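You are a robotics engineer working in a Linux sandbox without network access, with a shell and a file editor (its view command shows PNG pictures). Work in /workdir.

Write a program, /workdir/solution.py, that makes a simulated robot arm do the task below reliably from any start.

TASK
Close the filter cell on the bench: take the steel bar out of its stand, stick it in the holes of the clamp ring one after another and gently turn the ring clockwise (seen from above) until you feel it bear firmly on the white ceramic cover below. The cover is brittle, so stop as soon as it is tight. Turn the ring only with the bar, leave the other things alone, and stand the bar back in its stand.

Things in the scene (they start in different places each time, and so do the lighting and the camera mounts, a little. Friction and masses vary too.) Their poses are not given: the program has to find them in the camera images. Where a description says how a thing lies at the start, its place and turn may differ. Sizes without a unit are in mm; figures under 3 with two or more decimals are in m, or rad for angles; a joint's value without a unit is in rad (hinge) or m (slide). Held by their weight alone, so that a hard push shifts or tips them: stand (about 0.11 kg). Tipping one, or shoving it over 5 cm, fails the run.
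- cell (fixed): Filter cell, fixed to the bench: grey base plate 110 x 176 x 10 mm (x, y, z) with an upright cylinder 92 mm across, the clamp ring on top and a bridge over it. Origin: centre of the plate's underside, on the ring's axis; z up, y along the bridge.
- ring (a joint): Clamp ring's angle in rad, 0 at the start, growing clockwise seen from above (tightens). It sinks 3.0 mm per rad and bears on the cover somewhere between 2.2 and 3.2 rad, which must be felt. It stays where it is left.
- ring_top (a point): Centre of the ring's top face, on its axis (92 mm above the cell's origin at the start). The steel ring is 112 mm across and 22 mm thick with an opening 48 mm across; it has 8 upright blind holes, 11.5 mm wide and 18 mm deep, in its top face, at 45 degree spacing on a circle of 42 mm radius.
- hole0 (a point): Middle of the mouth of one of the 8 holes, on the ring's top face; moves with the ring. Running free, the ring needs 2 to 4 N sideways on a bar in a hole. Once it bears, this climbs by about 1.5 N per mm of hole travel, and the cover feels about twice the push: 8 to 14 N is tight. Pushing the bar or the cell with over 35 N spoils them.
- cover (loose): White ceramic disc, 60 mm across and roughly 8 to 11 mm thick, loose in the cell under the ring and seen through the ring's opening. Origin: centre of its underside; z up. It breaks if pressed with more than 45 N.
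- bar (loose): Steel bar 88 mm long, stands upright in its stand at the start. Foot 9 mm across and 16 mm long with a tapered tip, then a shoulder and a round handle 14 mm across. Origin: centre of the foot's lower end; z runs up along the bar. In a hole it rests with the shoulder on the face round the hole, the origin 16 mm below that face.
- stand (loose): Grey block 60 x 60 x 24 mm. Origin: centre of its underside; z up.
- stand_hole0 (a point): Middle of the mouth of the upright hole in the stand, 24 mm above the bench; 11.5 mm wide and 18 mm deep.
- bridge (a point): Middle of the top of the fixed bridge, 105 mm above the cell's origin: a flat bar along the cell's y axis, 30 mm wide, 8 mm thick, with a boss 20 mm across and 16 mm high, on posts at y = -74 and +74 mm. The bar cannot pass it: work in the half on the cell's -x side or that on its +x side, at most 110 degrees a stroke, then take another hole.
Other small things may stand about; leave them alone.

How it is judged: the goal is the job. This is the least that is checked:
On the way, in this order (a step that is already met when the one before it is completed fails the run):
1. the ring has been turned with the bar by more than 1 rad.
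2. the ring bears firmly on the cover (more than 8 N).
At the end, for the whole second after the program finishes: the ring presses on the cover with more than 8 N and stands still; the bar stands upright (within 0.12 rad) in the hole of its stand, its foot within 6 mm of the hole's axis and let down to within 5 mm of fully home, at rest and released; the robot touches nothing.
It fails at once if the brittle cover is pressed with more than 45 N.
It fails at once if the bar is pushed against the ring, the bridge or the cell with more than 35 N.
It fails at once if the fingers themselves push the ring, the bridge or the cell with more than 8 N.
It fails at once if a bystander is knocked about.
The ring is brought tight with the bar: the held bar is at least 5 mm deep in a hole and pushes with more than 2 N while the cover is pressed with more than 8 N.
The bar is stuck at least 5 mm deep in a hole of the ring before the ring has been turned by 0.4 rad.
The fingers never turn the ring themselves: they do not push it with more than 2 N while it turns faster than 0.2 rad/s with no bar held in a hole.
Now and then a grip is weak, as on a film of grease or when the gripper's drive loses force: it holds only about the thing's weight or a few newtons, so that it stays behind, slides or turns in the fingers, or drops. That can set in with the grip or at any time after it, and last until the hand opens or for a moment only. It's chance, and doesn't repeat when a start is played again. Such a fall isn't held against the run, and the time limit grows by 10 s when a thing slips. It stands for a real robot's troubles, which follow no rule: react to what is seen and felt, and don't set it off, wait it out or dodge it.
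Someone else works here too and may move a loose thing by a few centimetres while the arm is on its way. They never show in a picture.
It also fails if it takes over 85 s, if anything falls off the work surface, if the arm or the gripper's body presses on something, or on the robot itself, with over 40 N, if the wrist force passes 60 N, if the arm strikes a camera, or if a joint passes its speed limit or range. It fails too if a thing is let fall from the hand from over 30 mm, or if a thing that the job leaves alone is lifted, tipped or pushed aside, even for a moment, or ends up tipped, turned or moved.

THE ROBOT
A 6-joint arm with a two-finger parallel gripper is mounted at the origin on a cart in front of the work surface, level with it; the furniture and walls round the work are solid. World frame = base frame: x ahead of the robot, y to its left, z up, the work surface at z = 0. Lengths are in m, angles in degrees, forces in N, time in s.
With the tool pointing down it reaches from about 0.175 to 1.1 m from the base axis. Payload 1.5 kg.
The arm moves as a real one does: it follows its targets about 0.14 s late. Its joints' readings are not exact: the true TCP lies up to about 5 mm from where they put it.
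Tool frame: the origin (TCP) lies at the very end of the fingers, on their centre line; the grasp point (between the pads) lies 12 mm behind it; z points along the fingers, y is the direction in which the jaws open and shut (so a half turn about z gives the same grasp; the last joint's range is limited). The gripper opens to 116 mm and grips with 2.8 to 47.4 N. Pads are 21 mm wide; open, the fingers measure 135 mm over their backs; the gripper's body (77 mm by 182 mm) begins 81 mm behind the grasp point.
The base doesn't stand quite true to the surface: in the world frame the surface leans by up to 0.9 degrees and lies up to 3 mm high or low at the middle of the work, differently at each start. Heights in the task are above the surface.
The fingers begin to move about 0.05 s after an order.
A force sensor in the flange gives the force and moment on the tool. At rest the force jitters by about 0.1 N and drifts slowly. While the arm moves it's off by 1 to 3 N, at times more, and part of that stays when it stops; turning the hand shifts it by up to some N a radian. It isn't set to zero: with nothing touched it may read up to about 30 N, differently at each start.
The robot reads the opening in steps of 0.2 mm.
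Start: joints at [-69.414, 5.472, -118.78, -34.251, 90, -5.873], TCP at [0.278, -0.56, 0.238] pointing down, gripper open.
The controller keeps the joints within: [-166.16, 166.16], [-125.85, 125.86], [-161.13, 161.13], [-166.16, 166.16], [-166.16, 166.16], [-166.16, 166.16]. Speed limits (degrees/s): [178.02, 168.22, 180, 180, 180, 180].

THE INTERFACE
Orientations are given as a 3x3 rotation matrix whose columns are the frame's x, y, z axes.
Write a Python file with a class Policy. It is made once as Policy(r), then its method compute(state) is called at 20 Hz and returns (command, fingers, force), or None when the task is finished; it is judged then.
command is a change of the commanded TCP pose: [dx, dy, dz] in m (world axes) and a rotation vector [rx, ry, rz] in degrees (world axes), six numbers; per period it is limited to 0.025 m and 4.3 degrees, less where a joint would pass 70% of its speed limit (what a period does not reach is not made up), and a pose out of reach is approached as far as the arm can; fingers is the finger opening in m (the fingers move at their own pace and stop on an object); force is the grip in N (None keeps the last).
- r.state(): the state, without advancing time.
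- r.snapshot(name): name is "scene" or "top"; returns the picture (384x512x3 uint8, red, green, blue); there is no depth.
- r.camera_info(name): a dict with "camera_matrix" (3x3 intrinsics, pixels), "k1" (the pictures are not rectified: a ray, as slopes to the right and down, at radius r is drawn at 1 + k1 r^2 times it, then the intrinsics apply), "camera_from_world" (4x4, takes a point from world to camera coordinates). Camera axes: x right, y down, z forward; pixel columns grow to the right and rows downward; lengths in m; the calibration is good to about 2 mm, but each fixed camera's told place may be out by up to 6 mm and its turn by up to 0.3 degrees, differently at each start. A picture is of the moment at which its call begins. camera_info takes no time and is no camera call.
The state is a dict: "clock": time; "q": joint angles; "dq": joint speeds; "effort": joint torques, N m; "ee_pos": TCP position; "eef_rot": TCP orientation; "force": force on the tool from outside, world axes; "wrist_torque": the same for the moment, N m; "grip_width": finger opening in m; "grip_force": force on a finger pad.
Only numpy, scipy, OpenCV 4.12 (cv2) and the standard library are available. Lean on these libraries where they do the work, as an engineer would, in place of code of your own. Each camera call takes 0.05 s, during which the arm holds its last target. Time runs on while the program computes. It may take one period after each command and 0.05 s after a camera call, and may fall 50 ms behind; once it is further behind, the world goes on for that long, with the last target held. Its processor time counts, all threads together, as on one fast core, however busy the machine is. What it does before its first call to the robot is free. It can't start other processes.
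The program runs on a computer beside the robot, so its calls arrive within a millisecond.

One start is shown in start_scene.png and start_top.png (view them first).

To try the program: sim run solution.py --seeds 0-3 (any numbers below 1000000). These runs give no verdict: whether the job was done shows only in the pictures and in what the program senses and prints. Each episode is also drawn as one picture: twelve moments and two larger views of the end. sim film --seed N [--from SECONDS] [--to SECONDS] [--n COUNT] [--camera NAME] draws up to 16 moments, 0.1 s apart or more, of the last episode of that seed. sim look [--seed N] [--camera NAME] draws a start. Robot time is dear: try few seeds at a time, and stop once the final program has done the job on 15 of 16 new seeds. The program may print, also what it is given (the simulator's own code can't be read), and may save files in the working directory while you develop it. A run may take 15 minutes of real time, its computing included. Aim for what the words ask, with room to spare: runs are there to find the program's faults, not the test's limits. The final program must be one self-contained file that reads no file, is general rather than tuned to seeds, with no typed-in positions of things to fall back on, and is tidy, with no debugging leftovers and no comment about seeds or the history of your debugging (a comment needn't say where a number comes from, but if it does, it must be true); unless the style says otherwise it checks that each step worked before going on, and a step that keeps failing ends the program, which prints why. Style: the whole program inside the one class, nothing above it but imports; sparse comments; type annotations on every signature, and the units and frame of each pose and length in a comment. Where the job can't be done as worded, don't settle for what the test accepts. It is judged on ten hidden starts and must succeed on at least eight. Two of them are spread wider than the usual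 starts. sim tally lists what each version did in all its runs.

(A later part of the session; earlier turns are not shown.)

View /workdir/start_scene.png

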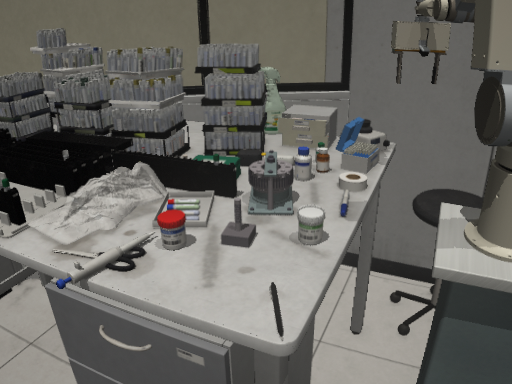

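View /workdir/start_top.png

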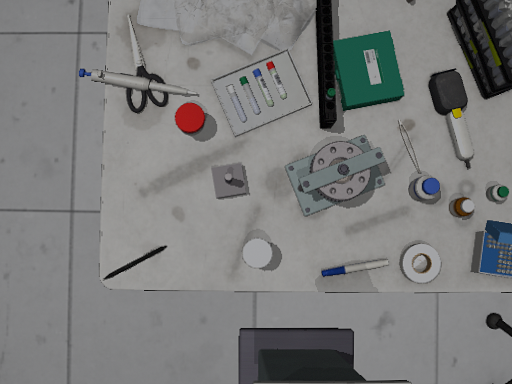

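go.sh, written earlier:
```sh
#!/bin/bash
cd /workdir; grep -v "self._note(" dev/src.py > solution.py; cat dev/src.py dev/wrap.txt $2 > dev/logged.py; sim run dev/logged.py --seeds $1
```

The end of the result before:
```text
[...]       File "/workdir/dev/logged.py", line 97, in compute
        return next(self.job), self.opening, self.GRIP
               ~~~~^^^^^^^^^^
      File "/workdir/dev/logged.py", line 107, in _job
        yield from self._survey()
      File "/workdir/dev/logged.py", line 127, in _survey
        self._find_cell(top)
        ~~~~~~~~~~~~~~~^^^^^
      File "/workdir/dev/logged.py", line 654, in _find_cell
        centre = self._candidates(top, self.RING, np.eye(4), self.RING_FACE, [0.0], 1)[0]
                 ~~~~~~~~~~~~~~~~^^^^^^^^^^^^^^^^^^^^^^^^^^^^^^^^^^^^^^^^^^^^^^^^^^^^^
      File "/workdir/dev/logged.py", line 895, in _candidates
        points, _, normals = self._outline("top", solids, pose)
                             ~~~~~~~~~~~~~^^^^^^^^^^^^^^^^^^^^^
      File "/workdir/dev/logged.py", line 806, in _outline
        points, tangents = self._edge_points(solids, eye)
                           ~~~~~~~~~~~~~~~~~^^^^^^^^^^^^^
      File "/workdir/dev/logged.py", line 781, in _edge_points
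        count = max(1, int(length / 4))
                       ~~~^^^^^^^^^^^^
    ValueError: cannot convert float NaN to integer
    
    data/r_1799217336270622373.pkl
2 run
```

```bash
cd /workdir && cat -n dev/src.py | sed -n 1,470p
```

```bash
cd /workdir && cat -n dev/src.py | sed -n 470,1000p
```

```bash
cd /workdir && cat dev/go.sh dev/wrap.txt; for f in f1 f2 drop; do echo "--- $f"; cat dev/$f.txt; done; echo; cat dev/t3.py; sim tally
```

```text
     1	from collections import deque
     2	from collections.abc import Generator, Sequence
     3	from itertools import product
     4	from typing import Any
     5	
     6	import cv2
     7	import numpy as np
     8	from scipy.optimize import least_squares
     9	from scipy.spatial.transform import Rotation
    10	
    11	
    12	class Policy:
    13	    """Closes the filter cell with the bar and stands the bar back.
    14	
    15	    Unless noted, lengths are in m, angles in rad and forces in N, and every point, place (x, y) and
    16	    height is in the world frame as the arm's joints report it. A pose is a 4x4 transform from a thing's
    17	    frame to that frame, an attitude the tool's rotation matrix in it, a mouth the middle of a hole's rim.
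    18	    The steps are generators that yield one command per period. They raise LookupError when the bar has
    19	    left the hand and RuntimeError to give up.
    20	    """
    21	
    22	    PERIOD = 0.05  # s
    23	    CAMERAS = ("top", "scene")
    24	    AREA = ((0.25, 0.85), (-0.3, 0.55))  # m, world x and y range searched in the top picture
    25	    UP = np.array([0.0, 0.0, 1.0])
    26	
    27	    # Solids are (shape, centre, half sizes), in mm in the thing's own frame. A "rim" is a bare circle;
    28	    # a "screen" is a cylinder that only hides what lies behind it.
    29	    RING = [("round", (0, 0, 71), (56, 56, 21)), ("rim", (0, 0, 92), (24, 24, 0))]
    30	    BRIDGE = [("box", (0, 0, 101), (15, 83, 4))]
    31	    CELL = RING + BRIDGE + [
    32	        ("box", (0, 0, 5), (55, 88, 5)), ("round", (0, 0, 30), (46, 46, 20)), ("round", (0, 0, 113), (10, 10, 8)),
    33	        ("round", (0, 74, 53.5), (7, 7, 43.5)), ("round", (0, -74, 53.5), (7, 7, 43.5))]
    34	    BLOCK = [("box", (0, 0, 12), (30, 30, 12))]
    35	    EMPTY_STAND = BLOCK + [("rim", (0, 0, 24), (5.75, 5.75, 0))]
    36	    FULL_STAND = BLOCK + [("round", (0, 0, 60), (7, 7, 36))]
    37	    BAR = [("round", (0, 0, 52), (7, 7, 36)), ("round", (0, 0, 8), (4.5, 4.5, 8))]
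    38	    KNURL_ENDS = [("rim", (0, 0, 35.5), (4, 4, 0)), ("rim", (0, 0, 79.5), (4, 4, 0))]
    39	    HAND_BODY = [("box", (0, 0, -154), (22, 90.5, 43)), ("screen", (0, 0, -247), (32, 32, 50))]
    40	    # A lying bar's pose, m, in a frame on the bench under its middle.
    41	    LYING = np.array([[0, 0, 1, -0.044], [0, 1, 0, 0], [-1, 0, 0, 0.007], [0, 0, 0, 1]])
    42	
    43	    # Prior spread of the unknowns: each camera's shift (m) and turn (rad) in its own axes, the bench's
    44	    # height (m) and lean (rad), the tool's lean (rad), and the things' world x, y (m) and yaw (rad).
    45	    SPREAD = {"top": [0.005] * 3 + [0.003] * 3, "scene": [0.005] * 3 + [0.003] * 3, "bench": [0.003, 0.01, 0.01],
    46	              "hand": [0.002] * 2, "cell": [1.0] * 3, "stand": [1.0] * 3, "bar": [1.0] * 3}
    47	
    48	    # Each joint's offset (m) and axis, in the frame of the link before it.
    49	    LINKS = (((0, 0, 0.287), (0, 0, 1)), ((0, 0, 0), (0, 1, 0)), ((0, 0, 0.473), (0, -1, 0)),
    50	             ((0, 0, 0.494), (0, 1, 0)), ((0, 0.064, 0.169), (0, 0, 1)), ((0, 0, 0), (0, -1, 0)))
    51	    DEAD_BAND = np.array([0.0034, 0.0028, 0.004, 0.0042, 0, 0])  # rad of servo error spent on friction
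    52	
    53	    HOLE_CIRCLE = 0.042  # m, radius
    54	    HOLE_SPACING = np.pi / 4
    55	    STROKE_END = np.radians(49)  # to each side of the cell's -x axis
    56	    RING_FACE = 0.092  # m above the bench, at the start
    57	    STAND_FACE = 0.024  # m above the bench
    58	    PITCH = 0.003  # m of sinking per rad
    59	    FOOT = 0.016  # m, length of the bar's foot
    60	    PLAY = 0.00125  # m, of the foot to each side in a hole
    61	    GIVE = 0.00013  # m per N, sideways yield of the held bar
    62	    LEVER = 0.25  # m, force sensor to the bar's foot
    63	    TIGHT = 10.5  # N along the hole circle
    64	
    65	    SEATED = 0.032  # m, TCP above a mouth with the held bar fully home
    66	    APPROACH = 0.078  # m, TCP above a mouth, clear of a standing bar or of one that has slid 30 mm down
    67	    TRAVEL_HEIGHT = 0.2  # m, world z of the TCP
    68	    ASIDE = np.array([0.42, -0.3, 0.22])  # m, world: TCP out of both cameras' view of the work
    69	    PICK_TILT = np.radians(30)
    70	    OPEN = 0.04  # m between the pads
    71	    GRIP = 45.0  # N
    72	
    73	    def __init__(self, r: Any) -> None:
    74	        self.r = r
    75	        self.info = {name: r.camera_info(name) for name in self.CAMERAS}
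    76	        self.world = {name: np.zeros(len(spread)) for name, spread in self.SPREAD.items()}
    77	        self.first_look = self._look_both()
    78	        self.state = r.state()
    79	        self.recent = deque([self.state], maxlen=4)
    80	        self.unloaded = []  # states in which the tool touched nothing
    81	        self.moment_bias = np.zeros((10, 2))  # N m about the tool's x and y, linear in its attitude
    82	        self.zero = self._readings(1)
    83	        self.position, self.attitude = self.state["ee_pos"], self.state["eef_rot"]  # wanted TCP: m, world
    84	        self.sent = self.position, self.attitude  # commanded TCP, with the friction boost
    85	        self.heading, self.boost = np.zeros(6), np.zeros(6)  # per joint: -1 to 1, and rad
    86	        self.opening = self.OPEN
    87	        self.holding = self.slipping = self.tight = False
    88	        self.turned = 0.0  # rad, clockwise
    89	        self.phase = 0.0  # rad, where the hole in use lay at the start, clockwise from the cell's -x axis
    90	        self.ring_offset = np.zeros(3)  # m, world: holes as felt minus holes as seen
    91	        self.job = self._job()
    92	
    93	    def compute(self, state: dict) -> tuple[np.ndarray, float, float] | None:
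    94	        self.state = state
    95	        self.recent.append(state)
    96	        try:
    97	            return next(self.job), self.opening, self.GRIP
    98	        except StopIteration:
    99	            print(f"Done at {state['clock']:.1f} s: the bar is seen in its stand.")
   100	        except RuntimeError as reason:
   101	            print(f"Stopped at {state['clock']:.1f} s: {reason}.")
   102	        return None
   103	
   104	    # ---- the job
   105	
   106	    def _job(self) -> Generator:
   107	        yield from self._survey()
   108	        in_stand = True
   109	        for _ in range(4):
   110	            try:
   111	                if in_stand:
   112	                    yield from self._take_from_stand()
   113	                if not self.tight:
   114	                    yield from self._tighten()
   115	                yield from self._put_back()
   116	            except LookupError:
   117	                print("The bar has left the hand.")
   118	                yield from self._release()
   119	            in_stand = yield from self._account_for_bar()
   120	            if in_stand and self.tight:
   121	                return
   122	        raise RuntimeError("the bar keeps getting away")
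   123	
   124	    def _survey(self) -> Generator:
   125	        """Finds the things, then ties both cameras to the arm by showing them the hand."""
   126	        top, scene = self.first_look
   127	        self._find_cell(top)
   128	        if not self._find_stand(top, scene, self.FULL_STAND, 7):
   129	            raise RuntimeError("the stand with the bar is not to be seen")
   130	        things = [("top", top, self.CELL, "cell"), ("top", top, self.FULL_STAND, "stand"),
   131	                  ("scene", scene, self.FULL_STAND, "stand")]
   132	        # Leaning outward, the hand shows its fingers to the top camera too.
   133	        yield from self._move(np.array([0.5, self.world["cell"][1], self.TRAVEL_HEIGHT]), self._down(0, 0.55), 0.4)
   134	        hands = yield from self._show_hand()
   135	        yield from self._stand_back()
   136	        hands += yield from self._show_hand()
   137	        unknowns = ["top", "scene", "bench", "hand", "cell", "stand"]
   138	        self._fit(things + hands, unknowns, (9, 0))
   139	        self._fit(things + hands + [("scene", scene, self.CELL, "cell")], unknowns, (1, 0, 0))
   140	        scores = [self._lock(camera, edges, solids, self._pose(tool), 0)[1] for camera, edges, solids, tool in hands]
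   141	        self._note("world", {k: (v * 1e3).round(1).tolist() for k, v in self.world.items()}, round(self.phase, 3), np.array(scores))
   142	        if np.mean(scores) < 0.4:
   143	            raise RuntimeError("the cameras do not make out the hand")
   144	
   145	    def _show_hand(self) -> Generator:
   146	        """Returns sightings of the hand, made after a descent so that the joints' backlash lies as at work."""
   147	        yield from self._move(self.position - self.UP * 0.03, self.attitude, 0.12)
   148	        yield from self._settle()
   149	        state = self.r.state()
   150	        tool = self._frame(state["ee_pos"], Rotation.from_matrix(state["eef_rot"]).as_rotvec())
   151	        offset = 500 * state["grip_width"] + 4.9  # mm, tool y of a finger's middle
   152	        solids = self.HAND_BODY + [("box", (0, side * offset, -40), (10.5, 4.9, 40)) for side in (-1, 1)]
   153	        return [(camera, self._look(camera), solids, tool) for camera in self.CAMERAS]
   154	
   155	    # ---- the stand
   156	
   157	    def _stand_attitude(self) -> np.ndarray:
   158	        """Jaws along the scene camera's line of sight, in which that camera judges place worst."""
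   159	        sight = self._eye("scene")[:2] - self.world["stand"][:2]
   160	        return self._down(np.arctan2(sight[1], sight[0]) - np.pi / 2)
   161	
   162	    def _stand_back(self) -> Generator:
   163	        """Stops beside the stand, where the hand hides it from neither camera."""
   164	        eye, stand = self._eye("top"), self.world["stand"][:2]
   165	        apparent = stand - 0.11 * stand / np.linalg.norm(stand)
   166	        place = apparent + (eye[:2] - apparent) * (self.TRAVEL_HEIGHT + 0.2) / eye[2]
   167	        yield from self._rise()
   168	        yield from self._move(np.append(place, self.TRAVEL_HEIGHT), self._stand_attitude(), 0.35)
   169	        yield from self._settle()
   170	
   171	    def _stand_aside(self) -> Generator:
   172	        yield from self._move(self.ASIDE, self._down(0), 0.4)
   173	        yield from self._settle()
   174	
   175	    def _locate_stand(self, solids: list) -> Generator:
   176	        """Looks for the stand afresh, since it may have been moved; returns its mouth."""
   177	        if not self._find_stand(*self._look_both(), solids, 1):
   178	            yield from self._stand_aside()
   179	            if not self._find_stand(*self._look_both(), solids, 1):
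   180	                raise RuntimeError("the stand is no longer to be seen")
   181	        return self._apply(self._pose("stand"), self.UP * self.STAND_FACE)
   182	
   183	    def _hover_over_stand(self, solids: list) -> Generator:
   184	        """Goes above the stand and checks that it is still there; returns its mouth."""
   185	        previous = None
   186	        for _ in range(4):
   187	            mouth = yield from self._locate_stand(solids)
   188	            yield from self._move(np.append(mouth[:2], self.TRAVEL_HEIGHT - 0.03), self._stand_attitude(), 0.25)
   189	            yield from self._move(mouth + self.UP * (self.APPROACH + 0.003), self.attitude, 0.2)
   190	            yield from self._settle()
   191	            shift, _ = self._lock("scene", self._look("scene"), solids, self._pose("stand"), 10)
   192	            self._note("hover check", shift, mouth * 1e3)
   193	            if np.abs(shift).max() <= 1 or (previous is not None and np.linalg.norm(mouth - previous) < 0.002):
   194	                return mouth
   195	            previous = mouth
   196	            yield from self._stand_back()
   197	        raise RuntimeError("the stand is never where it was last seen")
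   198	
   199	    def _take_from_stand(self) -> Generator:
   200	        for _ in range(3):
   201	            mouth = yield from self._hover_over_stand(self.FULL_STAND)
   202	            if (yield from self._grip(mouth)):
   203	                return
   204	            yield from self._stand_back()
   205	        raise RuntimeError("the bar cannot be gripped in its stand")
   206	
   207	    def _put_back(self) -> Generator:
   208	        for _ in range(3):
   209	            yield from self._stand_back()
   210	            mouth = yield from self._hover_over_stand(self.EMPTY_STAND)
   211	            self._tare()
   212	            if (yield from self._seat(mouth, (0.003,))) is not None:
   213	                yield from self._release()
   214	                return
   215	        raise RuntimeError("the bar does not go into its stand")
   216	
   217	    # ---- the ring
   218	
   219	    def _hole(self, angle: float) -> np.ndarray:
   220	        """Mouth of a hole at this angle, clockwise from the cell's -x axis."""
   221	        local = np.array([-self.HOLE_CIRCLE * np.cos(angle), self.HOLE_CIRCLE * np.sin(angle),
   222	                          self.RING_FACE - self.PITCH * self.turned])  # m, cell frame
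   223	        return self._apply(self._pose("cell"), local) + self.ring_offset
   224	
   225	    def _angle(self, point: np.ndarray) -> float:
   226	        local = self._apply(np.linalg.inv(self._pose("cell")), point - self.ring_offset)  # m, cell frame
   227	        return np.arctan2(local[1], -local[0])
   228	
   229	    def _ring_attitude(self, angle: float) -> np.ndarray:
   230	        """Jaws along the hole circle, so that the push goes through a pad and not through friction."""
   231	        return self._down(self.world["cell"][2] - angle)
   232	
   233	    def _choose_hole(self) -> float:
   234	        """Takes the hole with the longest stroke ahead of it; returns its angle."""
   235	        angle = (self.phase + self.turned + self.STROKE_END) % self.HOLE_SPACING - self.STROKE_END
   236	        self.phase = angle - self.turned
   237	        return angle
   238	
   239	    def _hover_over_hole(self) -> Generator:
   240	        """Goes above the hole in use; returns its mouth."""
   241	        angle = self.phase + self.turned
   242	        mouth = self._hole(angle)
   243	        yield from self._rise()
   244	        yield from self._move(np.append(mouth[:2], self.TRAVEL_HEIGHT), self._ring_attitude(angle), 0.35)
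   245	        yield from self._move(mouth + self.UP * self.APPROACH, self.attitude, 0.15)
   246	        yield from self._settle()
   247	        return mouth
   248	
   249	    def _tighten(self) -> Generator:
   250	        self._choose_hole()
   251	        yield from self._hover_over_hole()
   252	        self._tare()
   253	        yield from self._enter_hole()
   254	        resisted_before = False
   255	        for _ in range(8):
   256	            push = yield from self._stroke()
   257	            # Resistance before the ring can bear is believed only if another hole confirms it.
   258	            resisted = push > self.TIGHT - 1 and not self.slipping
   259	            self.tight = resisted and (self.turned > 2.0 or resisted_before)
   260	            resisted_before = resisted
   261	            self._note("stroke", round(push, 1), round(self.turned, 3), self.tight, self.slipping)
   262	            mouth = yield from self._unload()
   263	            if not (yield from self._holds(mouth)):
   264	                yield from self._regrip(mouth)
   265	            if self.tight:
   266	                print(f"The ring is tight: {push:.1f} N after {self.turned:.2f} rad.")
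   267	                yield from self._withdraw()
   268	                return
   269	            if self.turned > 3.9:
   270	                break
   271	            if resisted or self.phase + self.turned > self.STROKE_END - 0.25:
   272	                yield from self._withdraw()
   273	                yield from self._swing_back()
   274	                yield from self._enter_hole()
   275	        raise RuntimeError(f"the ring is not tight after {self.turned:.1f} rad")
   276	
   277	    def _enter_hole(self) -> Generator:
   278	        expected = self._hole(self.phase + self.turned)
   279	        mouth = yield from self._seat(expected, (0.003, 0.006))
   280	        if mouth is None:
   281	            raise RuntimeError("the bar does not go into the ring's hole")
   282	        self.ring_offset += (mouth - expected) * (0.7, 0.7, 1.0)
   283	        if self.slipping:
   284	            yield from self._regrip(mouth)
   285	
   286	    def _push(self, count: int) -> float:
   287	        """Clockwise force of the bar on the ring."""
   288	        return self._side_force(count) @ np.cross(self.state["eef_rot"][:, 0], self.UP)
   289	
   290	    def _stroke(self) -> Generator:
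   291	        """Turns the ring up to the bridge or until it is tight; returns the push it ends with."""
   292	        angle = self.phase + self.turned
   293	        speed = shift = 0.0  # m/s along the hole circle, m outward from it
   294	        rest = 0  # periods
   295	        while rest < 7 and not self.slipping:
   296	            push, outward = self._push(2), -self.state["eef_rot"][:, 0]
   297	            if push > 1.0:
   298	                slack = (self.PLAY + self.GIVE * push) / self.HOLE_CIRCLE
   299	                self.turned = self._angle(self.state["ee_pos"]) - slack - self.phase
   300	            if push > self.TIGHT or angle >= self.STROKE_END or (rest and push > self.TIGHT - 0.8):
   301	                speed, rest = 0.0, rest + 1
   302	            else:
   303	                wanted = (self.TIGHT + 1.5 - push) * (0.004 if self.turned < 1.9 else 0.0016)
   304	                speed, rest = min(wanted, speed + 0.005, 0.03), 0
   305	            angle = min(angle + speed * self.PERIOD / self.HOLE_CIRCLE, self.STROKE_END)
   306	            shift = np.clip(0.98 * shift + 0.00003 * self._side_force(2) @ outward, -0.004, 0.004)
   307	            position = self._hole(angle) + outward * shift + self.UP * (self.SEATED + 0.002)
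   308	            yield from self._step(position, self._ring_attitude(angle))
   309	        return self._push(4)
   310	
   311	    def _unload(self) -> Generator:
   312	        """Backs the bar off the hole's wall; returns the hole's mouth."""
   313	        angle = self.phase + self.turned
   314	        mouth = self._hole(angle)
   315	        mouth[:2] = self._hole_axis(mouth[:2], 1.0)
   316	        yield from self._step(np.append(mouth[:2], self.position[2]), self._ring_attitude(angle))
   317	        yield from self._wait(0.4)
   318	        if np.linalg.norm(self._side_force(4)) < 1.0:
   319	            self.zero[2] = self._readings(4)[2]
   320	        return mouth
   321	
   322	    def _withdraw(self) -> Generator:
   323	        place = start = self.position[:2]
   324	        for height in np.linspace(self.position[2], self._hole(0)[2] + self.SEATED + self.FOOT + 0.007, 14):
   325	            place = self._hole_axis(place, 0.3).clip(start - 0.004, start + 0.004)
   326	            yield from self._step(np.append(place, height), self.attitude)
   327	        yield from self._wait(0.2)
   328	
   329	    def _swing_back(self) -> Generator:
   330	        """Follows the hole circle back to the next hole, or stops at one that a slipped bar catches in."""
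   331	        start, phase, height = self.phase + self.turned, self.phase, self.position[2]
   332	        end = self._choose_hole()
   333	        states = []
   334	        for share in self._ramp(abs(start - end) / 1.3):
   335	            angle = start + share * (end - start)
   336	            yield from self._step(np.append(self._hole(angle)[:2], height), self._ring_attitude(angle))
   337	            states.append(self.state)
   338	            if np.linalg.norm(self._side_force(2)) > 1.6:
   339	                passed = round((start - self._angle(self.state["ee_pos"])) / self.HOLE_SPACING)
   340	                self.phase = phase - passed * self.HOLE_SPACING
   341	                yield from self._settle()
   342	                if np.linalg.norm(self._side_force(2)) > 1.0:
   343	                    axis = self._hole_axis(self.state["ee_pos"][:2], 1.0)
   344	                    self.turned = self._angle(np.append(axis, height)) - self.phase
   345	                self._note("CAUGHT", passed, self.turned)
   346	                angle = self.phase + self.turned
   347	                yield from self._move(np.append(self._hole(angle)[:2], height), self._ring_attitude(angle), 0.02)
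   348	                return
   349	        yield from self._settle()
   350	        self.unloaded += states
   351	        self._tare()
   352	
   353	    # ---- the bar in a hole
   354	
   355	    def _hole_axis(self, guess: np.ndarray, trust: float) -> np.ndarray:
   356	        """Corrects the place of a hole's axis by the wall that the foot leans on, if any."""
   357	        force = self._side_force(1)[:2]
   358	        size = np.linalg.norm(force)
   359	        if size < 0.5 or self._lift_force(1) > 2 * size:
   360	            return guess
   361	        return guess + trust * (self.state["ee_pos"][:2] + force / size * (self.PLAY + self.GIVE * size) - guess)
   362	
   363	    def _lower(self, mouth: np.ndarray) -> Generator:
   364	        """Lets the bar down until it stands on something, then takes the load off it.
   365	
   366	        Returns the place it was guided to, the TCP's height over the seated one (None if nothing was
   367	        felt) and the side force at the touch.
   368	        """
   369	        home = mouth[2] + self.SEATED
   370	        place, trim = mouth[:2], np.zeros(2)
   371	        while True:
   372	            side = np.linalg.norm(self._side_force(1))
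   373	            friction = min(0.6 * side, 6.0)
   374	            weak_touch = self.slipping and self._lift_force(4) > 1.5 + friction
   375	            if weak_touch or self._lift_force(1) > 3.5 + friction or side > 14:
   376	                break
   377	            if self.state["ee_pos"][2] < home - 0.004:
   378	                yield from self._step(np.append(place, home), self.attitude)
   379	                return place, None, np.zeros(3)
   380	            place = self._hole_axis(place, 0.3).clip(mouth[:2] - 0.006, mouth[:2] + 0.006)
   381	            trim += 0.06 * (place - self.state["ee_pos"][:2]).clip(-0.001, 0.001)
   382	            speed = 0.006 if self.position[2] < home + 0.001 else 0.014  # m/s
   383	            yield from self._step(np.append(place + trim, self.position[2] - speed * self.PERIOD), self.attitude)
   384	        reached, force = self.state["ee_pos"][2], self._side_force(2)
   385	        self._note("contact", (self.state["ee_pos"] - (*mouth[:2], home)) * 1e3, "place", (place - mouth[:2]) * 1e3, force, round(self._lift_force(1), 1))
   386	        yield from self._step(np.append(place, reached + 0.002), self.attitude)
   387	        yield from self._wait(0.25)
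   388	        return place, reached - home, force
   389	
   390	    def _walled_in(self) -> Generator:
   391	        """Feels to both sides along the jaws; returns whether the foot meets the walls of a hole."""
   392	        middle = self.position
   393	        for direction in (self.attitude[:, 1], -self.attitude[:, 1]):
   394	            for reach in np.arange(0, 0.0065, 0.0004):
   395	                yield from self._step(middle + reach * direction, self.attitude)
   396	                wall = -self._side_force(2) @ direction > 0.35
   397	                if wall:
   398	                    break
   399	            yield from self._step(middle, self.attitude)
   400	            yield from self._wait(0.2)
   401	            self._note("wall", wall)
   402	            if not wall:
   403	                return False
   404	        return True
   405	
   406	    def _seat(self, mouth: np.ndarray, radii: Sequence[float]) -> Generator:
   407	        """Sticks the held bar in the hole, trying circles of these radii round mouth if it misses.
   408	
   409	        Returns the mouth as felt, or None.
   410	        """
   411	        pattern = deque((radius * np.cos(angle), radius * np.sin(angle), 0) for radius in radii
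   412	                        for angle in np.linspace(0, 2 * np.pi, round(radius / 0.0005), endpoint=False))
   413	        aim, hints = mouth, 0
   414	        previous = face = np.inf  # m, excess height at the last touch and with the tip beside the hole
   415	        while True:
   416	            place, excess, force = yield from self._lower(aim)
   417	            if excess is not None and abs(excess) < 0.0035 and not self.slipping:
   418	                return np.append(place, mouth[2] + excess)
   419	            # A bar that has slid in the fingers stops at an odd height even though it is in the hole.
   420	            if excess is None or self.slipping or (abs(excess - previous) < 0.001 and abs(excess - face) > 0.004):
   421	                if (yield from self._walled_in()):
   422	                    self.slipping = True
   423	                    return np.append(place, mouth[2])
   424	                if excess is None:
   425	                    return None
   426	                face = excess
   427	            if hints < 3 and excess < face - 0.0007:  # on its taper the tip is pushed towards the hole
   428	                hints += 1
   429	                aim = np.append(place + 0.0015 * force[:2] / max(np.linalg.norm(force), 0.5), mouth[2])
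   430	            elif pattern:
   431	                aim, hints = mouth + pattern.popleft(), 0
   432	                yield from self._step(self.position + self.UP * 0.002, self.attitude)
   433	            else:
   434	                return None
   435	            previous = excess
   436	            yield from self._move(np.append(aim[:2], self.position[2]), self.attitude, 0.03)
   437	
   438	    def _holds(self, mouth: np.ndarray) -> Generator:
   439	        """Leans on the seated bar; returns whether it stays put in the fingers."""
   440	        if self.slipping:
   441	            return False
   442	        _, excess, _ = yield from self._lower(mouth)
   443	        return excess is not None and abs(excess) < 0.003 and not self.slipping
   444	
   445	    def _release(self) -> Generator:
   446	        self.holding = self.slipping = False
   447	        self.opening = self.OPEN
   448	        yield from self._wait(0.4)
   449	
   450	    def _close(self) -> Generator:
   451	        """Shuts the fingers; returns whether the handle is between them."""
   452	        self.opening = 0.0
   453	        yield from self._wait(0.5)
   454	        self.holding = 0.011 < self.state["grip_width"] < 0.016
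   455	        yield from self._wait(self.PERIOD)
   456	        self._note("gripped", self.state["grip_width"], round(self.state["grip_force"]), self._side_force(2))
   457	        return self.holding
   458	
   459	    def _grip(self, mouth: np.ndarray) -> Generator:
   460	        """Takes the bar that stands in this hole from above; returns whether it is firmly held."""
   461	        for _ in range(4):
   462	            yield from self._move(mouth + self.UP * self.SEATED, self.attitude, 0.1)
   463	            yield from self._settle()
   464	            self._tare()
   465	            found = yield from self._close()
   466	            if found and (yield from self._holds(mouth)):
   467	                return True
   468	            yield from self._release()
   469	            if not found:
   470	                break
```

```text
   470	                break
   471	            print("The grip is weak; gripping again.")
   472	        return False
   473	
   474	    def _regrip(self, mouth: np.ndarray) -> Generator:
   475	        print("The bar slips; gripping it again in its hole.")
   476	        yield from self._release()
   477	        if not (yield from self._grip(mouth)):
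   478	            raise LookupError
   479	
   480	    # ---- a bar that is not in the hand
   481	
   482	    def _account_for_bar(self) -> Generator:
   483	        """Ends with the bar seen in its stand (returns True) or held in a hole of the ring (False)."""
   484	        for _ in range(3):
   485	            yield from self._stand_back()
   486	            if self._bar_in_stand(*self._look_both()):
   487	                return True
   488	            yield from self._stand_aside()
   489	            top, scene = self._look_both()
   490	            if self._bar_in_stand(top, scene):
   491	                return True
   492	            first = self._choose_hole()
   493	            standing = [self._standing_score(top, scene, self._hole(first + k * self.HOLE_SPACING)) for k in range(3)]
   494	            self._note("ring scores", np.array(standing))
   495	            if self._find_lying_bar(top, scene) > max(0.55, *standing):
   496	                yield from self._stand_bar_up()
   497	            elif max(standing) > 0.55:
   498	                self.phase += np.argmax(standing) * self.HOLE_SPACING
   499	                mouth = yield from self._hover_over_hole()
   500	                if (yield from self._grip(mouth)):
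   501	                    return False
   502	            else:
   503	                raise RuntimeError("the bar is not to be seen in a hole or on the open bench")
   504	        raise RuntimeError("the fallen bar cannot be taken up")
   505	
   506	    def _stand_bar_up(self) -> Generator:
   507	        """Picks the lying bar up with the hand leaning one way and puts it in the stand leaning the other."""
   508	        try:
   509	            foot = yield from self._pick_lying_bar()
   510	            yield from self._stand_back()
   511	            mouth = yield from self._locate_stand(self.EMPTY_STAND)
   512	            attitude = self._down(np.arctan2(mouth[1], mouth[0]), self.PICK_TILT - np.pi / 2)
   513	            seated = mouth - self.UP * self.FOOT - attitude @ foot  # TCP with the bar fully home
   514	            yield from self._move(np.append(seated[:2], self.TRAVEL_HEIGHT - 0.03), attitude, 0.2)
   515	            yield from self._move(seated + self.UP * (self.FOOT + 0.012), attitude, 0.15)
   516	            yield from self._settle()
   517	            self._tare()
   518	            if (yield from self._seat(seated - self.UP * self.SEATED, (0.003, 0.006))) is None:
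   519	                raise RuntimeError("the fallen bar does not go into its stand")
   520	        except LookupError:
   521	            print("The fallen bar is not held.")
   522	        yield from self._release()
   523	
   524	    def _pick_lying_bar(self) -> Generator:
   525	        """Lifts the bar off the bench; returns its foot's end, m, in the tool frame."""
   526	        pose = self._pose("bar")
   527	        point = self._apply(pose, self.UP * 0.058)  # on the handle's axis
   528	        bearing = np.arctan2(point[1], point[0])
   529	        twist = np.angle(-complex(*pose[:2, 2]) * np.exp(-1j * bearing)).clip(-2.75, 2.75)  # last joint's range
   530	        above = np.append(point[:2], self.TRAVEL_HEIGHT)
   531	        self.opening = 0.03
   532	        yield from self._move(above, self._down(np.clip(bearing + twist, -2.5, 2.5)), 0.4)
   533	        yield from self._move(point + self.UP * 0.1, self._down(bearing + twist, self.PICK_TILT), 0.2)
   534	        yield from self._move(point + self.UP * 0.015, self.attitude, 0.1)
   535	        yield from self._settle()
   536	        self._tare()
   537	        while self._lift_force(1) < 4 and self.state["ee_pos"][2] > point[2] - 0.008:
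   538	            yield from self._step(self.position - self.UP * 0.012 * self.PERIOD, self.attitude)
   539	        axis_height = self.state["ee_pos"][2] + 0.0018  # the fingers' lower corners are on the bench
   540	        self._note("bench", axis_height - point[2])
   541	        yield from self._move(np.append(point[:2], axis_height - 0.0008), self.attitude, 0.1)
   542	        yield from self._settle()
   543	        if axis_height > point[2] + 0.007 or not (yield from self._close()) or self.slipping:
   544	            raise LookupError
   545	        foot = (np.append(pose[:2, 3], axis_height) - self.state["ee_pos"]) @ self.attitude
   546	        yield from self._rise()
   547	        yield from self._move(above, self._down(bearing + twist / 2), 0.4)
   548	        return foot
   549	
   550	    # ---- motion and touch
   551	
   552	    @staticmethod
   553	    def _down(yaw: float, tilt: float = 0.0) -> np.ndarray:
   554	        """Tool pointing down with its x axis at this world yaw, the fingers swung by tilt towards that axis."""
   555	        return Rotation.from_euler("ZY", (yaw, -tilt)).as_matrix() @ np.diag([1.0, -1.0, -1.0])
   556	
   557	    def _jacobian(self) -> np.ndarray:
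   558	        """World shift (m) and turn (rad) of the TCP per rad of each joint."""
   559	        frame, columns = np.eye(4), []
   560	        for (offset, axis), angle in zip(self.LINKS, np.radians(self.state["q"])):
   561	            frame = frame @ self._frame(offset, angle * np.array(axis))
   562	            direction = frame[:3, :3] @ axis
   563	            columns.append(np.append(np.cross(direction, self.state["ee_pos"] - frame[:3, 3]), direction))
   564	        return np.transpose(columns)
   565	
   566	    def _step(self, position: np.ndarray, attitude: np.ndarray) -> Generator:
   567	        """Commands one period and watches the grip.
   568	
   569	        A joint that reverses gets a boost across its friction, which fades as the servo's integrator
   570	        takes over. That integrator pauses during fast motion and firm contact.
   571	        """
   572	        jacobian = self._jacobian()
   573	        turn = Rotation.from_matrix(attitude @ self.attitude.T).as_rotvec()
   574	        joints = np.linalg.solve(jacobian, np.append(position - self.position, turn))
   575	        force = np.linalg.norm(self._side_force(1) + self.UP * self._lift_force(1))
   576	        if np.abs(joints).max() < 0.27 * self.PERIOD and force < 5.5:
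   577	            self.boost *= np.exp(-4 * self.PERIOD)
   578	        heading = np.clip(self.heading + joints / 0.0003, -1, 1)
   579	        self.boost += self.DEAD_BAND * (heading - self.heading)
   580	        self.heading, self.position, self.attitude = heading, position, attitude
   581	        extra, before = jacobian @ self.boost, self.sent
   582	        self.sent = position + extra[:3], Rotation.from_rotvec(extra[3:]).as_matrix() @ attitude
   583	        degrees = Rotation.from_matrix(self.sent[1] @ before[1].T).as_rotvec(degrees=True)
   584	        yield np.append(self.sent[0] - before[0], degrees)
   585	        if self.state["ee_pos"][2] > self.TRAVEL_HEIGHT - 0.04:
   586	            self.unloaded.append(self.state)
   587	        if self.holding:
   588	            self.slipping |= self.state["grip_force"] < 0.85 * self.GRIP
   589	            if self.state["grip_width"] < 0.008:
   590	                raise LookupError
   591	
   592	    def _wait(self, seconds: float) -> Generator:
   593	        for _ in range(round(seconds / self.PERIOD)):
   594	            yield from self._step(self.position, self.attitude)
   595	
   596	    def _ramp(self, seconds: float) -> np.ndarray:
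   597	        """Shares, one per period, of a smooth move that would take this long at its top speed."""
   598	        periods = int(np.pi / 2 * max(seconds, 0.1) / self.PERIOD) + 1
   599	        return (1 - np.cos(np.linspace(0, np.pi, periods + 1)[1:])) / 2
   600	
   601	    def _move(self, position: np.ndarray, attitude: np.ndarray, speed: float) -> Generator:
   602	        """Straight move of the TCP at up to speed (m/s), slower where a joint could not keep up."""
   603	        origin, start = self.position, self.attitude
   604	        shift, turn = position - origin, Rotation.from_matrix(attitude @ start.T).as_rotvec()
   605	        done = 0.0
   606	        for goal in self._ramp(max(np.linalg.norm(shift) / speed, np.linalg.norm(turn) / 1.3)):
   607	            joints = np.linalg.solve(self._jacobian(), np.append(shift, turn) * (goal - done))
   608	            for share in np.linspace(done, goal, int(np.abs(joints).max() / 0.07) + 2)[1:]:
   609	                yield from self._step(origin + share * shift, Rotation.from_rotvec(share * turn).as_matrix() @ start)
   610	            done = goal
   611	
   612	    def _rise(self) -> Generator:
   613	        if self.position[2] < self.TRAVEL_HEIGHT - 0.035:
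   614	            yield from self._move(np.append(self.position[:2], self.TRAVEL_HEIGHT), self.attitude, 0.2)
   615	
   616	    def _settle(self) -> Generator:
   617	        yield from self._wait(0.25)
   618	        for _ in range(12):
   619	            if np.linalg.norm(self.recent[-1]["ee_pos"] - self.recent[-3]["ee_pos"]) < 0.0003:
   620	                break
   621	            yield from self._wait(self.PERIOD)
   622	
   623	    @staticmethod
   624	    def _moment_terms(states: list) -> tuple[np.ndarray, np.ndarray]:
   625	        """The terms of the bias model and the moments read (N m, tool x and y), one row per state."""
   626	        return (np.array([(10, *state["eef_rot"].flat) for state in states]),
   627	                np.array([(state["wrist_torque"] @ state["eef_rot"])[:2] for state in states]))
   628	
   629	    def _readings(self, count: int) -> np.ndarray:
   630	        """Moments about the tool's x and y (N m) and upward force, averaged over the last periods."""
   631	        states = list(self.recent)[-count:]
   632	        terms, moments = self._moment_terms(states)
   633	        return np.append((moments - terms @ self.moment_bias).mean(0), np.mean([s["force"][2] for s in states]))
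   634	
   635	    def _tare(self) -> None:
   636	        """Zeroes the sensor and refits how its moments shift as the hand turns."""
   637	        terms, moments = self._moment_terms(self.unloaded)
   638	        self.moment_bias = np.linalg.solve(terms.T @ terms + 0.1 * np.eye(10), terms.T @ moments)
   639	        self.zero = self._readings(4)
   640	
   641	    def _side_force(self, count: int) -> np.ndarray:
   642	        """World force on the bar's foot, from the moment, which is far steadier than the force reading."""
   643	        about_x, about_y, _ = self._readings(count) - self.zero
   644	        if self.attitude[2, 2] > -0.99:  # with the hand leaning, an upward force shows in this moment too
   645	            about_y = 0.0
   646	        return self.state["eef_rot"] @ (about_y, -about_x, 0) / self.LEVER
   647	
   648	    def _lift_force(self, count: int) -> float:
   649	        return (self._readings(count) - self.zero)[2]
   650	
   651	    # ---- finding things; top and scene are the edge pictures from _look, scores run from 0 to 1
   652	
   653	    def _find_cell(self, top: np.ndarray) -> None:
   654	        centre = self._candidates(top, self.RING, np.eye(4), self.RING_FACE, [0.0], 1)[0]
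   655	        spots = [centre + (0, 0, yaw) for yaw in np.radians(np.arange(-90, 90, 3))]
   656	        scores = [self._lock("top", top, self.BRIDGE, self._on_bench(spot), 1)[1] for spot in spots]
   657	        self.world["cell"] = spots[np.argmax(scores)]
   658	        self._fit([("top", top, self.CELL, "cell")], ["cell"], (1, 0, 0))
   659	        if self._lock("top", top, self.CELL, self._pose("cell"), 0)[1] < 0.45:
   660	            raise RuntimeError("the cell is not to be seen")
   661	        self.phase = -self._hole_phase(top)
   662	
   663	    def _hole_phase(self, top: np.ndarray) -> float:
   664	        """Anticlockwise turn of the holes in the cell's frame: the one at which they look most alike."""
   665	        phases = np.radians(np.arange(-22.5, 22.5, 0.25))
   666	        holes = phases[:, None] + self.HOLE_SPACING * np.array([-1, 0, 1, 3, 4, 5])
   667	        patch = [complex(x, y) / 1e3 for x, y in product(range(-7, 8), repeat=2) if x * x + y * y <= 50 and (x + y) % 2]
   668	        flat = self.HOLE_CIRCLE * np.exp(1j * holes).reshape(-1, 1) + patch
   669	        local = np.dstack([flat.real, flat.imag, np.full(flat.shape, self.RING_FACE)])  # m, cell frame
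   670	        sampled = self._sample(top, self._project("top", self._apply(self._pose("cell"), local)))
   671	        sampled = sampled.reshape(*holes.shape, -1) * (np.abs(np.cos(holes)) > 0.55)[..., None]  # clear of the bridge
   672	        return phases[((sampled.sum(1) ** 2).sum(1) - (sampled ** 2).sum((1, 2))).argmax()]
   673	
   674	    def _find_stand(self, top: np.ndarray, scene: np.ndarray, solids: list, doubt: int) -> bool:
   675	        """doubt: pixels by which the scene camera may disagree with the top one."""
   676	        spots = self._candidates(top, self.BLOCK, np.eye(4), self.STAND_FACE, np.radians(np.arange(0, 90, 7.5)), 12)
   677	        scores = [np.mean([self._lock("top", top, solids, pose, 1)[1], self._lock("top", top, solids[-1:], pose, 1)[1],
   678	                           self._lock("scene", scene, solids, pose, doubt)[1]]) for pose in map(self._on_bench, spots)]
   679	        self._note("stand scores", np.sort(scores)[::-1][:2])
   680	        if max(scores) < 0.56:
   681	            return False
   682	        self.world["stand"] = spots[np.argmax(scores)]
   683	        sightings = [("top", top, solids, "stand")] + ([("scene", scene, solids, "stand")] if doubt <= 1 else [])
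   684	        self._fit(sightings, ["stand"], (1, 0, 0))
   685	        return True
   686	
   687	    def _bar_score(self, top: np.ndarray, scene: np.ndarray, pose: np.ndarray) -> float:
   688	        return np.mean([self._lock(camera, edges, self.BAR[:1], pose, 1)[1]
   689	                        for camera, edges in zip(self.CAMERAS, (top, scene))])
   690	
   691	    def _standing_score(self, top: np.ndarray, scene: np.ndarray, mouth: np.ndarray) -> float:
   692	        return self._bar_score(top, scene, self._frame(mouth - self.UP * self.FOOT, (0, 0, 0)))
   693	
   694	    def _bar_in_stand(self, top: np.ndarray, scene: np.ndarray) -> bool:
   695	        self._find_stand(top, scene, self.BLOCK, 1)
   696	        mouth = self._apply(self._pose("stand"), self.UP * self.STAND_FACE)
   697	        self._note("bar in stand", self._standing_score(top, scene, mouth))
   698	        return self._standing_score(top, scene, mouth) > 0.62
   699	
   700	    def _find_lying_bar(self, top: np.ndarray, scene: np.ndarray) -> float:
   701	        """Looks for the bar among the edges that were not there at the start; returns its score."""
   702	        top, scene = (now * (np.linalg.norm(now - then, axis=2) > 0.6 * np.linalg.norm(now, axis=2))[..., None]
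   703	                      for now, then in zip((top, scene), self.first_look))
   704	        spots = self._candidates(top, self.BAR, self.LYING, 0.007, np.radians(np.arange(0, 180, 7.5)), 4)
   705	        scores = [self._bar_score(top, scene, self._on_bench(spot) @ self.LYING) for spot in spots]
   706	        self.world["bar"] = spots[np.argmax(scores)]
   707	        self._fit([("top", top, self.BAR, "bar")], ["bar"], (1, 0))
   708	        # The knurled band tells the head from the foot.
   709	        x, y, yaw = self.world["bar"]
   710	        spots = [np.array([x + slide * np.cos(yaw), y + slide * np.sin(yaw), yaw + flip])
   711	                 for slide, flip in product(np.arange(-0.021, 0.022, 0.0015), (0, np.pi))]
   712	        scores = [sum(self._lock("top", top, solids, self._on_bench(spot) @ self.LYING, 0)[1]
   713	                      for solids in (self.BAR, self.KNURL_ENDS)) for spot in spots]
   714	        self.world["bar"] = spots[np.argmax(scores)]
   715	        self._fit([("top", top, self.BAR, "bar")], ["bar"], (0, 0))
   716	        self._note("lying", np.reshape(scores, (-1, 2)).max(0), self.world["bar"] * 1e3, self._bar_score(top, scene, self._pose("bar")))
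   717	        return self._bar_score(top, scene, self._pose("bar"))
   718	
   719	    # ---- geometry and edge matching; a spot is a thing's world x, y (m) and yaw (rad) on the bench
   720	
   721	    @staticmethod
   722	    def _frame(origin: Sequence[float], rotvec: Sequence[float]) -> np.ndarray:
   723	        frame = np.eye(4)
   724	        frame[:3, :3] = cv2.Rodrigues(np.array(rotvec, float))[0]
   725	        frame[:3, 3] = origin
   726	        return frame
   727	
   728	    @staticmethod
   729	    def _apply(frame: np.ndarray, points: np.ndarray) -> np.ndarray:
   730	        return points @ frame[:3, :3].T + frame[:3, 3]
   731	
   732	    def _view(self, camera: str) -> np.ndarray:
   733	        """Corrected transform from the world to the camera's frame, m."""
   734	        error = self.world[camera]
   735	        return self._frame(error[:3], error[3:]) @ self.info[camera]["camera_from_world"]
   736	
   737	    def _eye(self, camera: str) -> np.ndarray:
   738	        return np.linalg.inv(self._view(camera))[:3, 3]
   739	
   740	    def _on_bench(self, spot: np.ndarray) -> np.ndarray:
   741	        height, lean_x, lean_y = self.world["bench"]
   742	        middle = np.append(np.mean(self.AREA, 1), 0)
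   743	        bench = self._frame(middle + self.UP * height, (lean_x, lean_y, 0))
   744	        return bench @ self._frame(np.append(spot[:2], 0) - middle, self.UP * spot[2])
   745	
   746	    def _pose(self, thing: str | np.ndarray) -> np.ndarray:
   747	        """Estimated pose of a named thing, or of the hand given the tool's reported pose."""
   748	        if isinstance(thing, np.ndarray):
   749	            return thing @ self._frame((0, 0, 0), (*self.world["hand"], 0))
   750	        return self._on_bench(self.world[thing]) @ (self.LYING if thing == "bar" else np.eye(4))
   751	
   752	    def _project(self, camera: str, points: np.ndarray) -> np.ndarray:
   753	        """Pixels of world points."""
   754	        seen = self._apply(self._view(camera), points)
   755	        slope = seen[..., :2] / seen[..., 2:]
   756	        slope = slope * (1 + self.info[camera]["k1"] * (slope ** 2).sum(-1, keepdims=True))
   757	        matrix = self.info[camera]["camera_matrix"]
   758	        return slope * np.diag(matrix)[:2] + matrix[:2, 2]
   759	
   760	    @staticmethod
   761	    def _edge_points(solids: list, eye: np.ndarray) -> tuple[np.ndarray, np.ndarray]:
   762	        """Points on the solids' edges and the tangents there; mm in the thing's frame, as is eye."""
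   763	        points, tangents, lines = [], [], []
   764	        for shape, centre, half in solids:
   765	            centre, half = np.array(centre, float), np.array(half, float)
   766	            if shape == "box":
   767	                corners = centre + half * list(product((-1, 1), repeat=3))
   768	                lines += [(corners[i], corners[i + bit]) for i in range(8) for bit in (1, 2, 4) if not i & bit]
   769	            elif shape != "screen":
   770	                angle = np.linspace(0, 2 * np.pi, max(12, int(1.6 * half[0])), endpoint=False)
   771	                spokes = np.c_[np.cos(angle), np.sin(angle), np.zeros_like(angle)]
   772	                for end in {-half[2], half[2]}:
   773	                    points.append(centre + half[0] * spokes + (0, 0, end))
   774	                    tangents.append(np.cross((0, 0, 1), spokes))
   775	            if shape == "round":
   776	                side = np.cross(eye - centre, (0, 0, 1))
   777	                side *= half[0] / np.linalg.norm(side)
   778	                lines += [(edge - (0, 0, half[2]), edge + (0, 0, half[2])) for edge in (centre + side, centre - side)]
   779	        for start, end in lines:
   780	            length = np.linalg.norm(end - start)
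   781	            count = max(1, int(length / 4))
   782	            points.append(np.linspace(start, end, count + 2)[1:-1])
   783	            tangents.append(np.tile((end - start) / length, (count, 1)))
   784	        return np.vstack(points), np.vstack(tangents)
   785	
   786	    @staticmethod
   787	    def _visible(solids: list, eye: np.ndarray, points: np.ndarray) -> np.ndarray:
   788	        """Which points no solid hides from eye; mm in the thing's frame."""
   789	        ray = eye - points + 1e-9
   790	        visible = np.ones(len(points), bool)
   791	        for shape, centre, half in solids:
   792	            if shape == "rim":
   793	                continue
   794	            start, half = points - centre, np.array(half) - 0.15
   795	            near, far = np.sort([(-half - start) / ray, (half - start) / ray], axis=0)
   796	            if shape != "box":
   797	                a, b = (ray[:, :2] ** 2).sum(1), (ray * start)[:, :2].sum(1)
   798	                root = np.sqrt(np.maximum(b * b - a * ((start[:, :2] ** 2).sum(1) - half[0] ** 2), 0))
   799	                near[:, :2], far[:, :2] = ((-b - root) / a)[:, None], ((-b + root) / a)[:, None]
   800	            visible &= np.maximum(near.max(1), 0) >= far.min(1)
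   801	        return visible
   802	
   803	    def _outline(self, camera: str, solids: list, pose: np.ndarray) -> tuple[np.ndarray, np.ndarray, np.ndarray]:
   804	        """Visible edge points (m, thing's frame), their pixels and the edges' normals in the picture."""
   805	        eye = 1e3 * self._apply(np.linalg.inv(pose), self._eye(camera))
   806	        points, tangents = self._edge_points(solids, eye)
   807	        visible = self._visible(solids, eye, points)
   808	        points, tangents = points[visible] / 1e3, tangents[visible] / 1e3
   809	        pixels = self._project(camera, self._apply(pose, points))
   810	        along = self._project(camera, self._apply(pose, points + tangents)) - pixels
   811	        length = np.linalg.norm(along, axis=1)
   812	        keep = length > 0.4 * length.max()
   813	        return points[keep], pixels[keep], along[keep, ::-1] * (1, -1) / length[keep, None]
   814	
   815	    def _look(self, camera: str) -> np.ndarray:
   816	        """Edge picture: the colours' slopes to the right, then downward, relative to the brightness nearby."""
   817	        picture = self.r.snapshot(camera).astype(np.float32)
   818	        level = cv2.blur(picture.mean(2), (15, 15))[..., None] + 25
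   819	        return np.dstack([cv2.Scharr(picture, -1, *order, scale=1 / 32) / level for order in ((1, 0), (0, 1))])
   820	
   821	    def _look_both(self) -> tuple[np.ndarray, np.ndarray]:
   822	        return self._look("top"), self._look("scene")
   823	
   824	    @staticmethod
   825	    def _sample(picture: np.ndarray, pixels: np.ndarray) -> np.ndarray:
   826	        return cv2.remap(picture, pixels.astype(np.float32), None, cv2.INTER_LINEAR)
   827	
   828	    def _contrast(self, edges: np.ndarray, pixels: np.ndarray, normals: np.ndarray) -> np.ndarray:
   829	        """Strength of an edge with each row's normal at that row's pixels."""
   830	        gx, gy = np.dsplit(self._sample(edges, pixels), 2)
   831	        nx, ny = normals.astype(np.float32).T[:, :, None, None]
   832	        across, along = (np.sqrt(np.einsum("ijk,ijk->ij", g, g)) for g in (gx * nx + gy * ny, gx * ny - gy * nx))
   833	        return np.maximum(across - 0.7 * along, 0)
   834	
   835	    def _lock(self, camera: str, edges: np.ndarray, solids: list, pose: np.ndarray,
   836	              reach: int) -> tuple[np.ndarray, float]:
   837	        """The shift within reach (pixels) at which the outline fits the picture best, and its score."""
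   838	        _, pixels, normals = self._outline(camera, solids, pose)
   839	        skip = 1 + len(pixels) // 250
   840	        shifts = np.array(list(product(range(-reach, reach + 1), repeat=2)))
   841	        contrast = self._contrast(edges, pixels[::skip, None] + shifts, normals[::skip])
   842	        scores = (contrast / (contrast + 0.04)).mean(0)
   843	        return shifts[scores.argmax()], scores.max()
   844	
   845	    def _match(self, camera: str, edges: np.ndarray, solids: list, pose: np.ndarray,
   846	               reach: int) -> tuple[np.ndarray, np.ndarray, np.ndarray]:
   847	        """Edge points (m, thing's frame), the pixels they are seen at, and normals scaled by trust."""
   848	        points, pixels, normals = self._outline(camera, solids, pose)
   849	        if reach:
   850	            pixels = pixels + self._lock(camera, edges, solids, pose, reach)[0]
   851	        steps = np.arange(-2.5, 2.6, 0.25)  # pixels
   852	        contrast = self._contrast(edges, pixels[:, None] + steps[:, None] * normals[:, None], normals)
   853	        contrast = cv2.GaussianBlur(contrast, (5, 1), 1.5)
   854	        left, middle, right = contrast[:, :-2], contrast[:, 1:-1], contrast[:, 2:]
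   855	        trust = middle / (middle + 0.04) * (middle >= np.maximum(left, right))
   856	        best = np.arange(len(points)), (trust * np.exp(-(steps[1:-1] / 1.5) ** 2)).argmax(1)
   857	        offsets = steps[1:-1] + 0.125 * ((right - left) / np.maximum(2 * middle - left - right, 1e-6)).clip(-1, 1)
   858	        return points, pixels + offsets[best][:, None] * normals, normals * trust[best][:, None]
   859	
   860	    def _fit(self, sightings: list, unknowns: list[str], reaches: Sequence[int]) -> None:
   861	        """Fits the unknowns to sightings (camera, edges, solids, thing), one round per search reach (pixels)."""
   862	        spread = np.concatenate([self.SPREAD[name] for name in unknowns])
   863	        cuts = np.cumsum([len(self.SPREAD[name]) for name in unknowns])[:-1]
   864	
   865	        def misses(values: np.ndarray) -> np.ndarray:
   866	            self.world.update(zip(unknowns, np.split(values.copy(), cuts)))
   867	            return np.concatenate([
   868	                ((self._project(camera, self._apply(self._pose(thing), points)) - targets) * normals).sum(1)
   869	                for (camera, _, _, thing), (points, targets, normals) in zip(sightings, matches)])
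   870	
   871	        def errors(values: np.ndarray) -> np.ndarray:
   872	            return np.append(misses(values) * weights, values / spread)
   873	
   874	        for reach in reaches:
   875	            matches = [self._match(camera, edges, solids, self._pose(thing), reach)
   876	                       for camera, edges, solids, thing in sightings]
   877	            start = np.concatenate([self.world[name] for name in unknowns])
   878	            weights = 0.4 if reach else 0.4 / np.hypot(1, misses(start) / 0.4)  # per pixel, less for outliers
   879	            solution = least_squares(errors, start, method="lm", ftol=0.05).x
   880	            self.world.update(zip(unknowns, np.split(solution, cuts)))
   881	
   882	    def _candidates(self, top: np.ndarray, solids: list, lay: np.ndarray, height: float, yaws: Sequence[float],
   883	                    count: int) -> list[np.ndarray]:
   884	        """The spots where the top picture most resembles the solids, posed by lay, whose edges lie at height."""
   885	        gx, gy = np.dsplit(top, 2)
   886	        size = np.sqrt((gx * gx + gy * gy).sum(2)) + 1e-6
   887	        field = np.dstack([(gx * gx - gy * gy).sum(2), (2 * gx * gy).sum(2)]) / (size * (size + 0.03))[..., None]
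   888	        pitch, eye = 0.002, self._eye("top")  # m, of the search grid
   889	        axes = [np.arange(*span, pitch) for span in self.AREA]
   890	        grid = np.stack(np.meshgrid(*axes, [height], indexing="ij"), -1)[:, :, 0]
   891	        field = self._sample(field, self._project("top", grid))
   892	        scores = []
   893	        for yaw in yaws:
   894	            pose = self._frame((eye[0], eye[1], 0), self.UP * yaw) @ lay
   895	            points, _, normals = self._outline("top", solids, pose)
   896	            cells = np.round((self._apply(pose, points) - eye)[:, :2] / pitch).astype(int)
   897	            half = np.abs(cells).max()
   898	            kernel = np.zeros((2, 2 * half + 1, 2 * half + 1), np.float32)
   899	            nx, ny = normals.T
   900	            kernel[:, cells[:, 0] + half, cells[:, 1] + half] = nx * nx - ny * ny, 2 * nx * ny
   901	            scores.append(sum(cv2.filter2D(field[..., k], -1, kernel[k], borderType=cv2.BORDER_CONSTANT)
   902	                              for k in (0, 1)) / len(cells))
   903	        best, turn = np.max(scores, 0), np.argmax(scores, 0)
   904	        peaks = np.argwhere(best == cv2.dilate(best, np.ones((9, 9))))
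   905	        peaks = peaks[np.argsort(-best[tuple(peaks.T)])[:count]]
   906	        return [np.array([*grid[i, j, :2], yaws[turn[i, j]]]) for i, j in peaks]
```

```text
#!/bin/bash
cd /workdir; grep -v "self._note(" dev/src.py > solution.py; cat dev/src.py dev/wrap.txt $2 > dev/logged.py; sim run dev/logged.py --seeds $1


import pickle as _pk, time as _tm
np.set_printoptions(precision=2,suppress=True,linewidth=200)
_Base=Policy
class _R:
    def __init__(s,r): s.r=r; s.shots=[]
    def state(s): return s.r.state()
    def camera_info(s,n): return s.r.camera_info(n)
    def snapshot(s,n):
        st=s.r.state(); im=s.r.snapshot(n); s.shots.append((n,st,im)); return im
class Policy(_Base):
    def __init__(s,r):
        s.log=[]; s.notes=[]; _Base.__init__(s,_R(r))
    def _note(s,*w):
        s.notes.append((s.state['clock'],w))
        if w[0]!='settled': print('%.1f'%s.state['clock'],*w)
    def compute(s,st):
        try: c=_Base.compute(s,st)
        except Exception:
            import traceback; print(traceback.format_exc()); c=None
        s.log.append(dict(st,cmd=s.position.copy(),f=s._side_force(1)+s.UP*s._lift_force(1),att=s.attitude,op=s.opening))
        if c is None or (st['clock']>83 and not hasattr(s,'fn')):
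            s.fn=getattr(s,'fn','data/r_%d.pkl'%_tm.time_ns())
            _pk.dump(dict(log=s.log,shots=s.r.shots,info=s.info,world=s.world,notes=s.notes),open(s.fn,'wb')); print(s.fn)
        return c
--- f1

_L=Policy
class Policy(_L):
    # stand believed 3 cm off at the first try of each approach; bar left behind in the first withdrawal; ring pushed again after it is tight
    seen=(); loose=0; nw=0; again=False
    def _locate_stand(s,solids):
        m=yield from _L._locate_stand(s,solids)
        if id(solids) not in s.seen:
            s.seen+=(id(solids),); d=np.array([.02,-.022,0]) if len(s.seen)==1 else np.array([.012,-.025,0])
            s.world['stand']=s.world['stand']+d; m=m+d; print('inject move')
        return m
    def _withdraw(s):
        s.nw+=1
        if s.nw==1: s.opening=.015; print('inject slide'); yield from s._wait(.2)
        yield from _L._withdraw(s)
        if s.nw==1: s.opening=0; yield from s._wait(.2); s.slipping=False
        if s.tight and not s.again:
            s.again=True; yield from s._settle(); s._tare(); yield from s._enter_hole(); t=s.turned; p=yield from s._stroke(); print('AGAIN',p,t,s.turned)
            yield from s._unload(); yield from _L._withdraw(s)
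--- f2

_L=Policy
class Policy(_L):
    # bar left behind in the ring once it is tight
    once=False
    def _withdraw(s):
        if s.tight and not s.once:
            s.once=True; s.opening=.016; print('inject stay'); yield from s._wait(.2)
            yield from _L._withdraw(s); yield from s._rise(); s.opening=0; yield from s._wait(.3)
        else: yield from _L._withdraw(s)
--- drop

_L=Policy
class Policy(_L):
    dropped=0
    def compute(s,st):
        c=_L.compute(s,st)
        if c is not None and s.holding and not s.dropped and st['ee_pos'][2]>.19 and np.linalg.norm(st['ee_pos'][:2]-s.world['stand'][:2])>.03:
            s.dropped=st['clock']; print('inject drop',st['clock'])
        if c is not None and s.dropped and st['clock']<s.dropped+.15: c=(c[0],.0165,c[2])
        return c

import sys,pickle,glob; sys.path.insert(0,'.')
from solution import *
class R:
    def __init__(s,d): s.d=d
    def camera_info(s,n): return s.d[n+'_info']
    def snapshot(s,n): return s.d[n]
    def state(s): return s.d['state']
o=[]
for f in sorted(glob.glob('data/s_*.pkl')):
    P=Policy(R(pickle.load(open(f,'rb')))); P._find_cell(P._look('top')); o.append(np.degrees(P.phase).round(2))
print(np.array(o))
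version 1, dev/probe.py: 2 runs, on seeds 0-1; peak wrist force 0 N, highest fall 0 mm, largest shift of a thing to be left alone 0 mm
version 2, dev/probe.py: 22 runs, on seeds 2-23; peak wrist force 0 N, highest fall 0 mm, largest shift of a thing to be left alone 0 mm
version 3, dev/probe2.py: 1 runs, on seeds 1; peak wrist force 1 N, highest fall 0 mm, largest shift of a thing to be left alone 0 mm
version 4, dev/logged.py: 1 runs, on seeds 1; peak wrist force 15 N, highest fall 0 mm, largest shift of a thing to be left alone 0 mm
version 5, dev/logged.py: 4 runs, on seeds 0-3; peak wrist force 17 N, highest fall 0 mm, largest shift of a thing to be left alone 0 mm
version 6, dev/logged.py: 4 runs, on seeds 0-3; peak wrist force 13 N, highest fall 4 mm, largest shift of a thing to be left alone 0 mm
version 7, dev/logged.py: 8 runs, on seeds 4-11; peak wrist force 18 N, highest fall 54 mm, largest shift of a thing to be left alone 0 mm
version 8, dev/logged.py: 8 runs, on seeds 5,7-8,12-16; peak wrist force 12 N, highest fall 0 mm, largest shift of a thing to be left alone 0 mm
version 9, dev/logged.py: 3 runs, on seeds 1,3,9; peak wrist force 24 N, highest fall 116 mm, largest shift of a thing to be left alone 0 mm
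version 10, dev/logged.py: 2 runs, on seeds 17-18; peak wrist force 0 N, highest fall 0 mm, largest shift of a thing to be left alone 0 mm
version 11, dev/logged.py: 1 runs, on seeds 19; peak wrist force 0 N, highest fall 0 mm, largest shift of a thing to be left alone 0 mm
version 12, dev/logged.py: 2 runs, on seeds 9,20; peak wrist force 0 N, highest fall 0 mm, largest shift of a thing to be left alone 0 mm
The program as it stands hasn't run.
```

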